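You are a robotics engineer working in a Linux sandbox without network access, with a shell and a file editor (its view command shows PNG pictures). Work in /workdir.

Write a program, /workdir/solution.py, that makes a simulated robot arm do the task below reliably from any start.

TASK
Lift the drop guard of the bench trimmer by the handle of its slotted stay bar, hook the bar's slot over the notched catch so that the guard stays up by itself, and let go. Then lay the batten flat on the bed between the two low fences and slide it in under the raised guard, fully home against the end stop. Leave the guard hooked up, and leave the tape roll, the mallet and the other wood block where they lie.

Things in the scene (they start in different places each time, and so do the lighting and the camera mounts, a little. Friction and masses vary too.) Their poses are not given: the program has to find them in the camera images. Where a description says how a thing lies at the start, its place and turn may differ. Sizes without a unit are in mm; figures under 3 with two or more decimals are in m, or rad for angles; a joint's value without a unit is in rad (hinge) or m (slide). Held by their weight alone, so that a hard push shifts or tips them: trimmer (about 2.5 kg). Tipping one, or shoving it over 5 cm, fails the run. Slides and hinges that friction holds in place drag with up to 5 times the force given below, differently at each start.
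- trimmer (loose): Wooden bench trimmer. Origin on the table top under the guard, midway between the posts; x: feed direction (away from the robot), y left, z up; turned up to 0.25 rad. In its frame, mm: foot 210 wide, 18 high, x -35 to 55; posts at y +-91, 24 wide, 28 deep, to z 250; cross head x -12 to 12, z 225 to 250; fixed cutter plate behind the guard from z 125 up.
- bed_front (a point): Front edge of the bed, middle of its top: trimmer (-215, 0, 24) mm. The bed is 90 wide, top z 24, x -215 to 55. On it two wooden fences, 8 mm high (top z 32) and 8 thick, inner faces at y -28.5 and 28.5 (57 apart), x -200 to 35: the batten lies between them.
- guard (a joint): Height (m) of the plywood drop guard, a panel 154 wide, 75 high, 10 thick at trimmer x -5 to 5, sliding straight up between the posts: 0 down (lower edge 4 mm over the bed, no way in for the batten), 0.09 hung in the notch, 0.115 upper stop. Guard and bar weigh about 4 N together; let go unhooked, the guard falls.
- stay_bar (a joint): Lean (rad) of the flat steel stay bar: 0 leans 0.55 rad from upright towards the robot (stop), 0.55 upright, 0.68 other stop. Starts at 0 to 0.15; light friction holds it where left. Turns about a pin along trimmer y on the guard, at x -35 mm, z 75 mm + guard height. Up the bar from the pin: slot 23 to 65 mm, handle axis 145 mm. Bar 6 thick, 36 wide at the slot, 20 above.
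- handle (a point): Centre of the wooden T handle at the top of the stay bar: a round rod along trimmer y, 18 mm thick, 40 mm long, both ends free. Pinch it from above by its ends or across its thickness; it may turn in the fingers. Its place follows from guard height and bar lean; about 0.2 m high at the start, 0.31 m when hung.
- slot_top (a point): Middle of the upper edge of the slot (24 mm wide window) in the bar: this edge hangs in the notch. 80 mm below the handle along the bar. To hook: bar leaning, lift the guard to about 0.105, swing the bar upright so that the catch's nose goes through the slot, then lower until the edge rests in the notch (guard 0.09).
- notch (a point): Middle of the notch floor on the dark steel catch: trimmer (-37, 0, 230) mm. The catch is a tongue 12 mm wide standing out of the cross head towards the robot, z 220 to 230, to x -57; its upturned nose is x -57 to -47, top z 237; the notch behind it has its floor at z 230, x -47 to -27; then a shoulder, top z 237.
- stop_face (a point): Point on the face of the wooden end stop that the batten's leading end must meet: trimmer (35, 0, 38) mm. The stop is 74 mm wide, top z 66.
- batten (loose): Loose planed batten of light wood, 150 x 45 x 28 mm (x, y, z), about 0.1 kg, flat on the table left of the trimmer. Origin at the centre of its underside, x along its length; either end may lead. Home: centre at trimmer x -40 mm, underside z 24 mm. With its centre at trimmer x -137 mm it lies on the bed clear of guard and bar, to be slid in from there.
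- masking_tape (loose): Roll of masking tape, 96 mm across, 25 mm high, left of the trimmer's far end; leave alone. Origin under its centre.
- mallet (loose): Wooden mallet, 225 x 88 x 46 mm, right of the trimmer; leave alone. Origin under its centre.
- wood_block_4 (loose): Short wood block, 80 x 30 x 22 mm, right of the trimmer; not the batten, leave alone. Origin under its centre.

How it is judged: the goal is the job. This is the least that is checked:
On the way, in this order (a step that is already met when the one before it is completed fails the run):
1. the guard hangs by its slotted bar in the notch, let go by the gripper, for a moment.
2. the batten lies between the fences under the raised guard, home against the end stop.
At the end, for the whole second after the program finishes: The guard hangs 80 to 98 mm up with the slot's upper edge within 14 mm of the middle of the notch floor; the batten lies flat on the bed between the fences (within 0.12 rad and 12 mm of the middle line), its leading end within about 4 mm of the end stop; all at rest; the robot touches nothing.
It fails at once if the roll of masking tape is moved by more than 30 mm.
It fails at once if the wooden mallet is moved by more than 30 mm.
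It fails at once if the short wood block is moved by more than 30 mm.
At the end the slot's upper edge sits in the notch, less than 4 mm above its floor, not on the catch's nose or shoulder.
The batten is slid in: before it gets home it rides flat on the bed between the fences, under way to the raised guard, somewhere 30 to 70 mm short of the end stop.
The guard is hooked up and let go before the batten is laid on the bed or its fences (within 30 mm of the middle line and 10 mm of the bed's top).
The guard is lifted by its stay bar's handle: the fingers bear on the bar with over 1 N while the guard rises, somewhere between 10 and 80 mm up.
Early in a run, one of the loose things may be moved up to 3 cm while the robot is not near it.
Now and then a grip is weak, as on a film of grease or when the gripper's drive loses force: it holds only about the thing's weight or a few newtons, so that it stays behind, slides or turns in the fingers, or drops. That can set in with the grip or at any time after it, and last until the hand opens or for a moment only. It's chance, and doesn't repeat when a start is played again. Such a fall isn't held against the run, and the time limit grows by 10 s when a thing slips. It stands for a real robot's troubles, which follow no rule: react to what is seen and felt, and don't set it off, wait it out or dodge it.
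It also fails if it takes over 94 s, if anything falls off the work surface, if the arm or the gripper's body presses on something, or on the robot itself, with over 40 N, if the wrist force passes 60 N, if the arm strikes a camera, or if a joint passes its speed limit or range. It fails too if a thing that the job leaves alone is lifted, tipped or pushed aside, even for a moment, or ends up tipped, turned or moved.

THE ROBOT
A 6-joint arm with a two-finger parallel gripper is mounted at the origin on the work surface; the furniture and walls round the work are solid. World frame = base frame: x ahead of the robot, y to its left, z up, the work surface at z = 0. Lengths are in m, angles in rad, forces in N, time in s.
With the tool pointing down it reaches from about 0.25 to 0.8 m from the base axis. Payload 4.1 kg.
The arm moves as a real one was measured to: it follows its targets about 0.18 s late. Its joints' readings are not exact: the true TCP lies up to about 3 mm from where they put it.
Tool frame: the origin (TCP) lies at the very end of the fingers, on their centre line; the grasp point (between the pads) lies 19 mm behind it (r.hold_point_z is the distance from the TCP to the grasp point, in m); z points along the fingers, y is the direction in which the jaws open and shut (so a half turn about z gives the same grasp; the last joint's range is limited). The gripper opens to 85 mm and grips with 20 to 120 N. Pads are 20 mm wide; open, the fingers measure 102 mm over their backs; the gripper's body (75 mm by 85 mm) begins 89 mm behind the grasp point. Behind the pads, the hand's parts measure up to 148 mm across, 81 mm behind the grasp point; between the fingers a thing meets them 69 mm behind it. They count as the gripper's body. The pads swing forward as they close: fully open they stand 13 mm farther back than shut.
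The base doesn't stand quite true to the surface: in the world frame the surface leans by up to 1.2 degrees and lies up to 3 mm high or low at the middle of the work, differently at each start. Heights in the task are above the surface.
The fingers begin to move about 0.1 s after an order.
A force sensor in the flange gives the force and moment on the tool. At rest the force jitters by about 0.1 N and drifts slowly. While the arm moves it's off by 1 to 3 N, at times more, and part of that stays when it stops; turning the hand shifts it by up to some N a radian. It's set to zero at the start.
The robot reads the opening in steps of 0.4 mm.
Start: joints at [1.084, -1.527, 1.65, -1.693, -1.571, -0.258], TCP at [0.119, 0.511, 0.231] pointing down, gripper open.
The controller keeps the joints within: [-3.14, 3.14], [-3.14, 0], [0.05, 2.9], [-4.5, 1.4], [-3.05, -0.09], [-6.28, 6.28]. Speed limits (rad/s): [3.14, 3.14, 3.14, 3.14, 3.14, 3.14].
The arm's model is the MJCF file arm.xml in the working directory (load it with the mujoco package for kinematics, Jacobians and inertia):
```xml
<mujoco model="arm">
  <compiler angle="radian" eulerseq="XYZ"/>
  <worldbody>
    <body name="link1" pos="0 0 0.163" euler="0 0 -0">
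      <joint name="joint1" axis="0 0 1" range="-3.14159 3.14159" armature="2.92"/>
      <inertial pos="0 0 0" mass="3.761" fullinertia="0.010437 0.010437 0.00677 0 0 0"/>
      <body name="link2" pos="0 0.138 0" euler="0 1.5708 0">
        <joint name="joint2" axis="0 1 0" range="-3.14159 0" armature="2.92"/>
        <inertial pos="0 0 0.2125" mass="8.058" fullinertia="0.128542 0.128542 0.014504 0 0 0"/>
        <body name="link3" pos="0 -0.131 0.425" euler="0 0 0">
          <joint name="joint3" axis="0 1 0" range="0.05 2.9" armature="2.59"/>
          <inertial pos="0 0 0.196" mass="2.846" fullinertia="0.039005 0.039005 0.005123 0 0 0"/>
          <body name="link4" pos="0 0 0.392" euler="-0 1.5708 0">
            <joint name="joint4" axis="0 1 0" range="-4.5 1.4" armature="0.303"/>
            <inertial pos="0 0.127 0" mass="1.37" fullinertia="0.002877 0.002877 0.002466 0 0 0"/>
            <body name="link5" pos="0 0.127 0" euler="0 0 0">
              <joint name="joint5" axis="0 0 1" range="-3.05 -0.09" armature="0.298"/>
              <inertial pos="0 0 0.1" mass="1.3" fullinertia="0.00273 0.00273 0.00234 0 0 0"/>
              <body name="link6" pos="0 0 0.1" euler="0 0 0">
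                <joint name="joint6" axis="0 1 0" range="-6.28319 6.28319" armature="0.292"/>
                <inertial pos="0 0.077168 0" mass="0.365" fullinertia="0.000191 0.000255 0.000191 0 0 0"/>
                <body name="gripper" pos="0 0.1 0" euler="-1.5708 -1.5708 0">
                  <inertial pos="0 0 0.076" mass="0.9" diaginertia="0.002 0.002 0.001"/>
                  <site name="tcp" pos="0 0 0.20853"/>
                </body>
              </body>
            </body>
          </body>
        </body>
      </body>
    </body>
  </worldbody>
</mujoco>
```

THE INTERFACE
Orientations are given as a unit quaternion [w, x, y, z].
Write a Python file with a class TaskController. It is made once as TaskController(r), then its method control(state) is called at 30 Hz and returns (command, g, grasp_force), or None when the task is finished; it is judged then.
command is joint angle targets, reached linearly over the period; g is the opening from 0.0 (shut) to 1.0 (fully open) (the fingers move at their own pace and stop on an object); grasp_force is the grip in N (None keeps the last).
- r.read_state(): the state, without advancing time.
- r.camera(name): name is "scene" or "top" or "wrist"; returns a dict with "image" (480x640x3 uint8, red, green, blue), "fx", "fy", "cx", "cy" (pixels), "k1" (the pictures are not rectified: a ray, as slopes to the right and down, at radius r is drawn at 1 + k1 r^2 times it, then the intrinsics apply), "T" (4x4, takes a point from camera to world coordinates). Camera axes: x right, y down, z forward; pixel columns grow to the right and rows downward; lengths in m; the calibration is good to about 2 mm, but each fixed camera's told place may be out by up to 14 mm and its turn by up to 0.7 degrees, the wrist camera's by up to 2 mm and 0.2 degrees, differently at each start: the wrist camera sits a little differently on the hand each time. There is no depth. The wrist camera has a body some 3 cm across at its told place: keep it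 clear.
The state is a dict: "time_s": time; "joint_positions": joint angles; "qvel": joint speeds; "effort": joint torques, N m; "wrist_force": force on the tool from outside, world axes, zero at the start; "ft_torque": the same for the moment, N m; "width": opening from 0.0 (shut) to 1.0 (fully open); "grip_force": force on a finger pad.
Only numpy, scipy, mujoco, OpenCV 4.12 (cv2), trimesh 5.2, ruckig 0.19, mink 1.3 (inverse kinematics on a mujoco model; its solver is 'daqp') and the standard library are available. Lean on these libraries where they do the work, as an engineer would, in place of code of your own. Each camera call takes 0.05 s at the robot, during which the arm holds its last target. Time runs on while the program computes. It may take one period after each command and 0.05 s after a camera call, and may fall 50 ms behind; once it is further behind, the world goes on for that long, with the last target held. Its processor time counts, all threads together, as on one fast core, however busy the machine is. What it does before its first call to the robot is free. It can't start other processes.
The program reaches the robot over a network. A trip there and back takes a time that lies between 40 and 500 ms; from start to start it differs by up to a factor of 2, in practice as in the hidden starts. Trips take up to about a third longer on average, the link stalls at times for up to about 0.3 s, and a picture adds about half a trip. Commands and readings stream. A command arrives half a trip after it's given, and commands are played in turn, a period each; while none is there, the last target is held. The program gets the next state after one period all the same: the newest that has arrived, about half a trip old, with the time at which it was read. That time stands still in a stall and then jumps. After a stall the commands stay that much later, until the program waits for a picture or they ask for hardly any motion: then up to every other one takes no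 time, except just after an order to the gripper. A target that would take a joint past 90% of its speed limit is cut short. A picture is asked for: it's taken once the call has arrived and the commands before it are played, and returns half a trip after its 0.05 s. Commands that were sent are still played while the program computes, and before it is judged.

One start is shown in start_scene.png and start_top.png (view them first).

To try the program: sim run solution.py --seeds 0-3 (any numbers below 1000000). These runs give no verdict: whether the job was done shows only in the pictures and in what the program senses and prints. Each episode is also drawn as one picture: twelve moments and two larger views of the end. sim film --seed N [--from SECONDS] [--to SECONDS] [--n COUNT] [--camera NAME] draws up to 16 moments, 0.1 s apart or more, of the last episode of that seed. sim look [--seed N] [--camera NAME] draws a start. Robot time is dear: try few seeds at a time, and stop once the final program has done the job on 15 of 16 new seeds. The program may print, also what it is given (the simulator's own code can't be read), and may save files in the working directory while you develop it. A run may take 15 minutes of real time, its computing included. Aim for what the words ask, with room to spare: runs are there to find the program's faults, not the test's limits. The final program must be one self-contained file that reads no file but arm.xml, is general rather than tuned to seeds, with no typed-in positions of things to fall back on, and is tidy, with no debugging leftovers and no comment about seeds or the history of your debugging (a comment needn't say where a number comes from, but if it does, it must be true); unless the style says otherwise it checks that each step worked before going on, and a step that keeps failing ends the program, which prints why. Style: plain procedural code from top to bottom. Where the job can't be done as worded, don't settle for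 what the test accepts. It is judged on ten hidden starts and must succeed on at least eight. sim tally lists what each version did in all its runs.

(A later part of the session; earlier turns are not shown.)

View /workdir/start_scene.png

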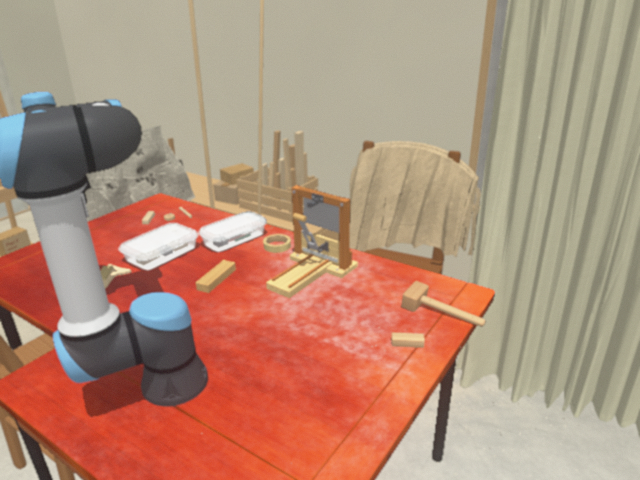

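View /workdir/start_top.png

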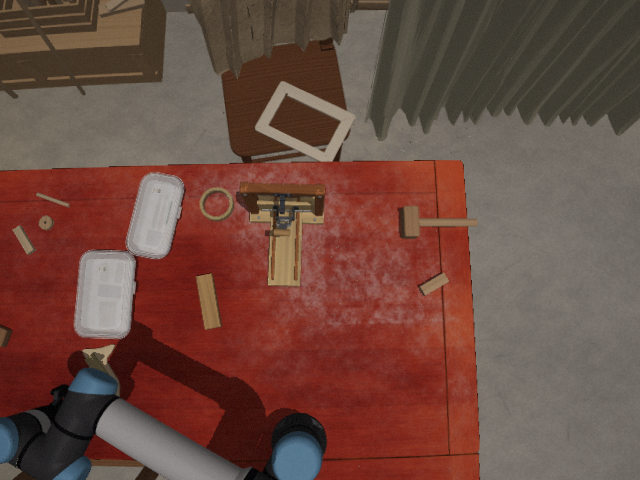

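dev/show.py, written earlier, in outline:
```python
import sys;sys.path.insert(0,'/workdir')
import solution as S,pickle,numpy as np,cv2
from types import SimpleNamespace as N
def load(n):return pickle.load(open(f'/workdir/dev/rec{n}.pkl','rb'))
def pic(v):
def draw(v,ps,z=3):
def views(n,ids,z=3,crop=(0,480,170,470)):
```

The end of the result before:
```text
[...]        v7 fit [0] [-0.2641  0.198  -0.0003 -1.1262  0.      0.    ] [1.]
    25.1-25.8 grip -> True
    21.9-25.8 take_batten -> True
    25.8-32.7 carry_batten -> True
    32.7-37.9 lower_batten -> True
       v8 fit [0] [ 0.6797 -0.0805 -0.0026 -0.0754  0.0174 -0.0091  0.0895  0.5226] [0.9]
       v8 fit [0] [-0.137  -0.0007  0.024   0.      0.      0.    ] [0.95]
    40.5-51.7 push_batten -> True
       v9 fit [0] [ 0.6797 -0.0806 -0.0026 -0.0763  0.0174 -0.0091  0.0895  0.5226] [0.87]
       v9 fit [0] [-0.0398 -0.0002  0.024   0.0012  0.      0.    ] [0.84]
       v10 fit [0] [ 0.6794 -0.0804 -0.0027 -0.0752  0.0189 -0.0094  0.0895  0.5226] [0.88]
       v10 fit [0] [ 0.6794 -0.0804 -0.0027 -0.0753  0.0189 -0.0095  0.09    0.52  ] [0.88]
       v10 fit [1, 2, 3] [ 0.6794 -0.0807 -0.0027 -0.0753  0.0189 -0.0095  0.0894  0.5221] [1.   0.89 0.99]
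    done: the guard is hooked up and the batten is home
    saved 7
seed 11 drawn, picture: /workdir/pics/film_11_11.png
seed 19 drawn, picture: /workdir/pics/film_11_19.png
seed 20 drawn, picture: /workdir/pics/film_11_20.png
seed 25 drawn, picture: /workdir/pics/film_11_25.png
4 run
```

```bash
cd /workdir/dev; cat > summ.py <<'E'
from show import *
import sys
for n in map(int,sys.argv[1:]):
    R=load(n);t=np.array([l[0]['time_s'] for l in R['log']]);F=np.array([l[0]['wrist_force'] for l in R['log']])
    M=[m for m in R['marks'] if m[1] in('steer_bar','lower_batten','push_batten','take_batten','carry_batten','survey','see_batten','see_held_bar')]+[(t[-1],'')]
    o=[]
    for (a,nm),(b,_) in zip(M,M[1:]):
        if nm in('survey','see_batten','see_held_bar'):continue
        s=np.where((t>=a)&(t<=b))[0];d=np.linalg.norm(F[s]-F[s[0]],axis=1);o.append(f'{nm[:5]} {d.max():.0f}')
    tr=[f[1] for f in R['fits'] if len(f[1])==8];hs=[]
    for a,nm in R['marks']:
        if nm=='halt':
            p=[f[1] for f in R['fits'] if len(f[1])==8 and R['views'][f[0]]['t']<a][-1]
            hs.append(np.round(1000*S.apply(np.linalg.inv(S.base_pose(p)),S.tool_pose(R['log'][np.searchsorted(t,a)][0]['joint_positions'])[:3,3]),1))
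    print(n,o,hs,'maxgap',np.diff(t).max().round(2))
E
python summ.py 4 5 6 7
cd ..; echo '{"faults":[{"step":"steer_bar","n":1,"after":1.0,"ticks":12,"gap":0.046},{"step":"carry_batten","n":1,"after":2.6,"ticks":12,"gap":0.052}]}' > dev/cfg.json; sim run dev/wrap.py --seeds 16 | grep -v " fit \[0\] \[ 0\.[56]"
echo '{"faults":[{"step":"steer_bar","n":2,"after":0.9,"ticks":12,"gap":0.046},{"step":"steer_batten","n":4,"after":0.65,"ticks":12,"gap":0.052}]}' > dev/cfg.json; sim run dev/wrap.py --seeds 15 | grep -v " fit \[0\] \[ 0\.[56]"
```

```text
4 ['steer 10', 'steer 3', 'steer 7', 'take_ 16', 'carry 6', 'lower 20', 'push_ 13'] [array([-136.9,    0. ,   34.3]), array([-127.1,    0. ,   35.9])] maxgap 0.57
5 ['steer 12', 'steer 5', 'steer 7', 'take_ 4', 'carry 6', 'lower 11', 'push_ 12'] [array([-137. ,   -0. ,   34.8]), array([-125.8,   -0. ,   35.9])] maxgap 0.5
6 ['steer 12', 'steer 7', 'steer 5', 'take_ 11', 'carry 7', 'lower 15', 'push_ 12'] [array([-136.9,   -0. ,   34.4]), array([-125.5,   -0. ,   35.9])] maxgap 0.66
7 ['steer 11', 'steer 4', 'steer 5', 'take_ 7', 'carry 6', 'lower 20', 'push_ 13'] [array([-136.9,   -0. ,   33.8]), array([-125.8,   -0. ,   36. ])] maxgap 0.59
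seed 16: ran (74.55 s, 2.74 s of it while the program computed)
  peaks (forces smoothed over 0.04 s; joint_speed as a share of its limit): {'wrist_N': 9.52, 'joint_speed': 0.7}
  printed:
       v2 fit [1, 2, 3] [ 0.6786 -0.0061  0.001  -0.0853  0.0028 -0.0051  0.0002  0.1457] [0.97 1.   1.  ]
       v3 fit [1, 2, 3] [ 0.6798  0.0235  0.001  -0.0861  0.0028 -0.0051 -0.0007  0.1477] [0.97 0.8  0.98]
       v4 fit [1, 2, 3] [ 0.6793  0.0235  0.001  -0.0862  0.0028 -0.0051 -0.0002  0.146 ] [0.96 0.93 0.98]
    8.2-8.8 grip -> True
    9.8 INJECT {'step': 'steer_bar', 'n': 1, 'after': 1.0, 'ticks': 12, 'gap': 0.046}
    8.8-10.8 steer_bar -> False
    10.8-11.2 see_held_bar -> None
    the handle has slipped out of the fingers
       v6 fit [1, 2, 3] [ 0.6793  0.0235  0.0008 -0.0859  0.0039 -0.0052 -0.0001  0.0844] [1.   0.84 0.99]
    the guard isn't hooked: height -0.000 m, lean 0.08 rad
       v7 fit [1, 2, 3] [ 0.6789  0.0235  0.0008 -0.0846  0.0039 -0.0052  0.      0.0835] [0.97 0.93 0.97]
    18.0-18.6 grip -> True
    18.6-21.1 steer_bar -> True
       v8 fit [1, 2, 3] [ 0.6789  0.0237  0.0008 -0.0846  0.0039 -0.0052  0.1106  0.0599] [0.84 0.84 0.96]
    21.1-21.6 see_held_bar -> [ 0.6789  0.0235  0.0008 -0.0846  0.0039 -0.0052  0.111   0.0599]
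    21.6-24.4 steer_bar -> True
       v9 fit [1, 2, 3] [ 0.6789  0.0239  0.0008 -0.0846  0.0039 -0.0052  0.1104  0.52  ] [0.97 0.72 0.97]
    24.4-24.8 see_held_bar -> [ 0.6789  0.0235  0.0008 -0.0846  0.0039 -0.0052  0.111   0.52  ]
    24.8-26.9 steer_bar -> True
       v10 fit [1, 2, 3] [ 0.6793  0.0233  0.0014 -0.0851 -0.0001 -0.0064  0.0905  0.5218] [0.8  0.83 1.  ]
    0.0-30.0 hook_guard -> [ 0.6793  0.0233  0.0014 -0.0851 -0.0001 -0.0064  0.0905  0.5218]
       v11 fit [0] [-0.1583  0.1539 -0.001   1.4761  0.      0.    ] [1.]
    35.3-35.9 grip -> True
    32.2-35.9 take_batten -> True
    38.5 INJECT {'step': 'carry_batten', 'n': 1, 'after': 2.6, 'ticks': 12, 'gap': 0.052}
    35.9-39.4 carry_batten -> False
    the batten was missed, slipped or met something: looking for it again
       v12 fit [0] [-0.2802  0.1274 -0.0008  0.0027  0.      0.    ] [1.]
    45.3-46.0 grip -> True
    42.1-46.0 take_batten -> True
    46.0-51.6 carry_batten -> True
    51.6-56.7 lower_batten -> True
       v13 fit [0] [-0.1367  0.0007  0.024   0.0048  0.      0.    ] [0.95]
    59.2-70.0 push_batten -> True
       v14 fit [0] [-0.039   0.0001  0.024   0.0022  0.      0.    ] [0.95]
       v15 fit [1, 2, 3] [ 0.6791  0.0235  0.0011 -0.0851  0.0017 -0.0056  0.0905  0.5178] [0.77 0.83 0.98]
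    done: the guard is hooked up and the batten is home
    saved 8
seed 16 drawn, picture: /workdir/pics/film_12_16.png
1 run
seed 15: ran (75.87 s, 3.13 s of it while the program computed)
  peaks (forces smoothed over 0.04 s; joint_speed as a share of its limit): {'wrist_N': 11.0, 'joint_speed': 0.69}
  printed:
       v2 fit [1, 2, 3] [ 0.6245  0.0163 -0.0017 -0.2366 -0.0037  0.0173 -0.0001  0.0531] [0.86 1.   0.89]
       v3 fit [1, 2, 3] [ 0.6241  0.0168 -0.0017 -0.2371 -0.0037  0.0173  0.0004  0.0535] [1.   0.87 0.93]
    6.8-7.6 grip -> True
    7.6-10.3 steer_bar -> True
       v4 fit [1, 2, 3] [ 0.6241  0.017  -0.0017 -0.2371 -0.0037  0.0173  0.1101  0.06  ] [0.5  0.77 0.99]
    10.3-10.8 see_held_bar -> [ 0.6241  0.0168 -0.0017 -0.2371 -0.0037  0.0173  0.111   0.06  ]
    11.7 INJECT {'step': 'steer_bar', 'n': 2, 'after': 0.9, 'ticks': 12, 'gap': 0.046}
    10.8-12.6 steer_bar -> False
       v5 fit [1, 2, 3] [ 0.6241  0.0172 -0.0017 -0.2371 -0.0037  0.0173  0.0887  0.1966] [0.44 0.67 0.5 ]
    12.6-13.0 see_held_bar -> None
    the handle has slipped out of the fingers
       v6 fit [1, 2, 3] [ 0.6246  0.0162 -0.0016 -0.2375 -0.0042  0.016  -0.      0.1307] [1.   1.   0.94]
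    the guard isn't hooked: height -0.000 m, lean 0.13 rad
       v7 fit [1, 2, 3] [ 0.6238  0.0167 -0.0016 -0.2375 -0.0042  0.016   0.0004  0.1309] [0.99 0.91 0.85]
    19.7-20.4 grip -> True
    20.4-22.8 steer_bar -> True
       v8 fit [1, 2, 3] [ 0.6238  0.0168 -0.0016 -0.2375 -0.0042  0.016   0.1104  0.06  ] [0.52 0.77 0.97]
    22.8-23.3 see_held_bar -> [ 0.6238  0.0167 -0.0016 -0.2375 -0.0042  0.016   0.111   0.06  ]
    23.3-26.3 steer_bar -> True
       v9 fit [1, 2, 3] [ 0.6238  0.0172 -0.0016 -0.2375 -0.0042  0.016   0.1096  0.52  ] [0.43 0.72 1.  ]
    26.3-26.7 see_held_bar -> [ 0.6238  0.0167 -0.0016 -0.2375 -0.0042  0.016   0.111   0.52  ]
    26.7-28.8 steer_bar -> True
       v10 fit [1, 2, 3] [ 0.6246  0.0164 -0.002  -0.2377 -0.0019  0.0165  0.0905  0.5073] [1.  0.8 1. ]
    0.0-31.7 hook_guard -> [ 0.6246  0.0164 -0.002  -0.2377 -0.0019  0.0165  0.0905  0.5073]
       v11 fit [0] [-0.2387  0.1697  0.0002 -1.4419  0.      0.    ] [1.]
    37.7-38.4 grip -> True
    34.2-38.4 take_batten -> True
    43.6 INJECT {'step': 'steer_batten', 'n': 4, 'after': 0.65, 'ticks': 12, 'gap': 0.052}
    38.4-44.4 carry_batten -> False
    the batten was missed, slipped or met something: looking for it again
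       v12 fit [0] [-0.2425 -0.0025  0.0163 -0.0601 -0.1311  0.    ] [0.95]
    50.7-51.3 grip -> True
    46.9-51.3 take_batten -> True
    51.3-54.4 carry_batten -> True
    54.4-57.5 lower_batten -> False
    the batten was missed, slipped or met something: looking for it again
       v13 fit [0] [-0.1363 -0.0003  0.024  -0.0103  0.      0.    ] [0.8]
    60.0-71.2 push_batten -> True
       v14 fit [0] [-0.0401 -0.0025  0.024  -0.0146  0.      0.    ] [0.83]
       v15 fit [1, 2, 3] [ 0.6248  0.0164 -0.0019 -0.2373 -0.0033  0.0169  0.0909  0.5069] [0.99 0.84 1.  ]
    done: the guard is hooked up and the batten is home
    saved 9
seed 15 drawn, picture: /workdir/pics/film_13_15.png
1 run
```

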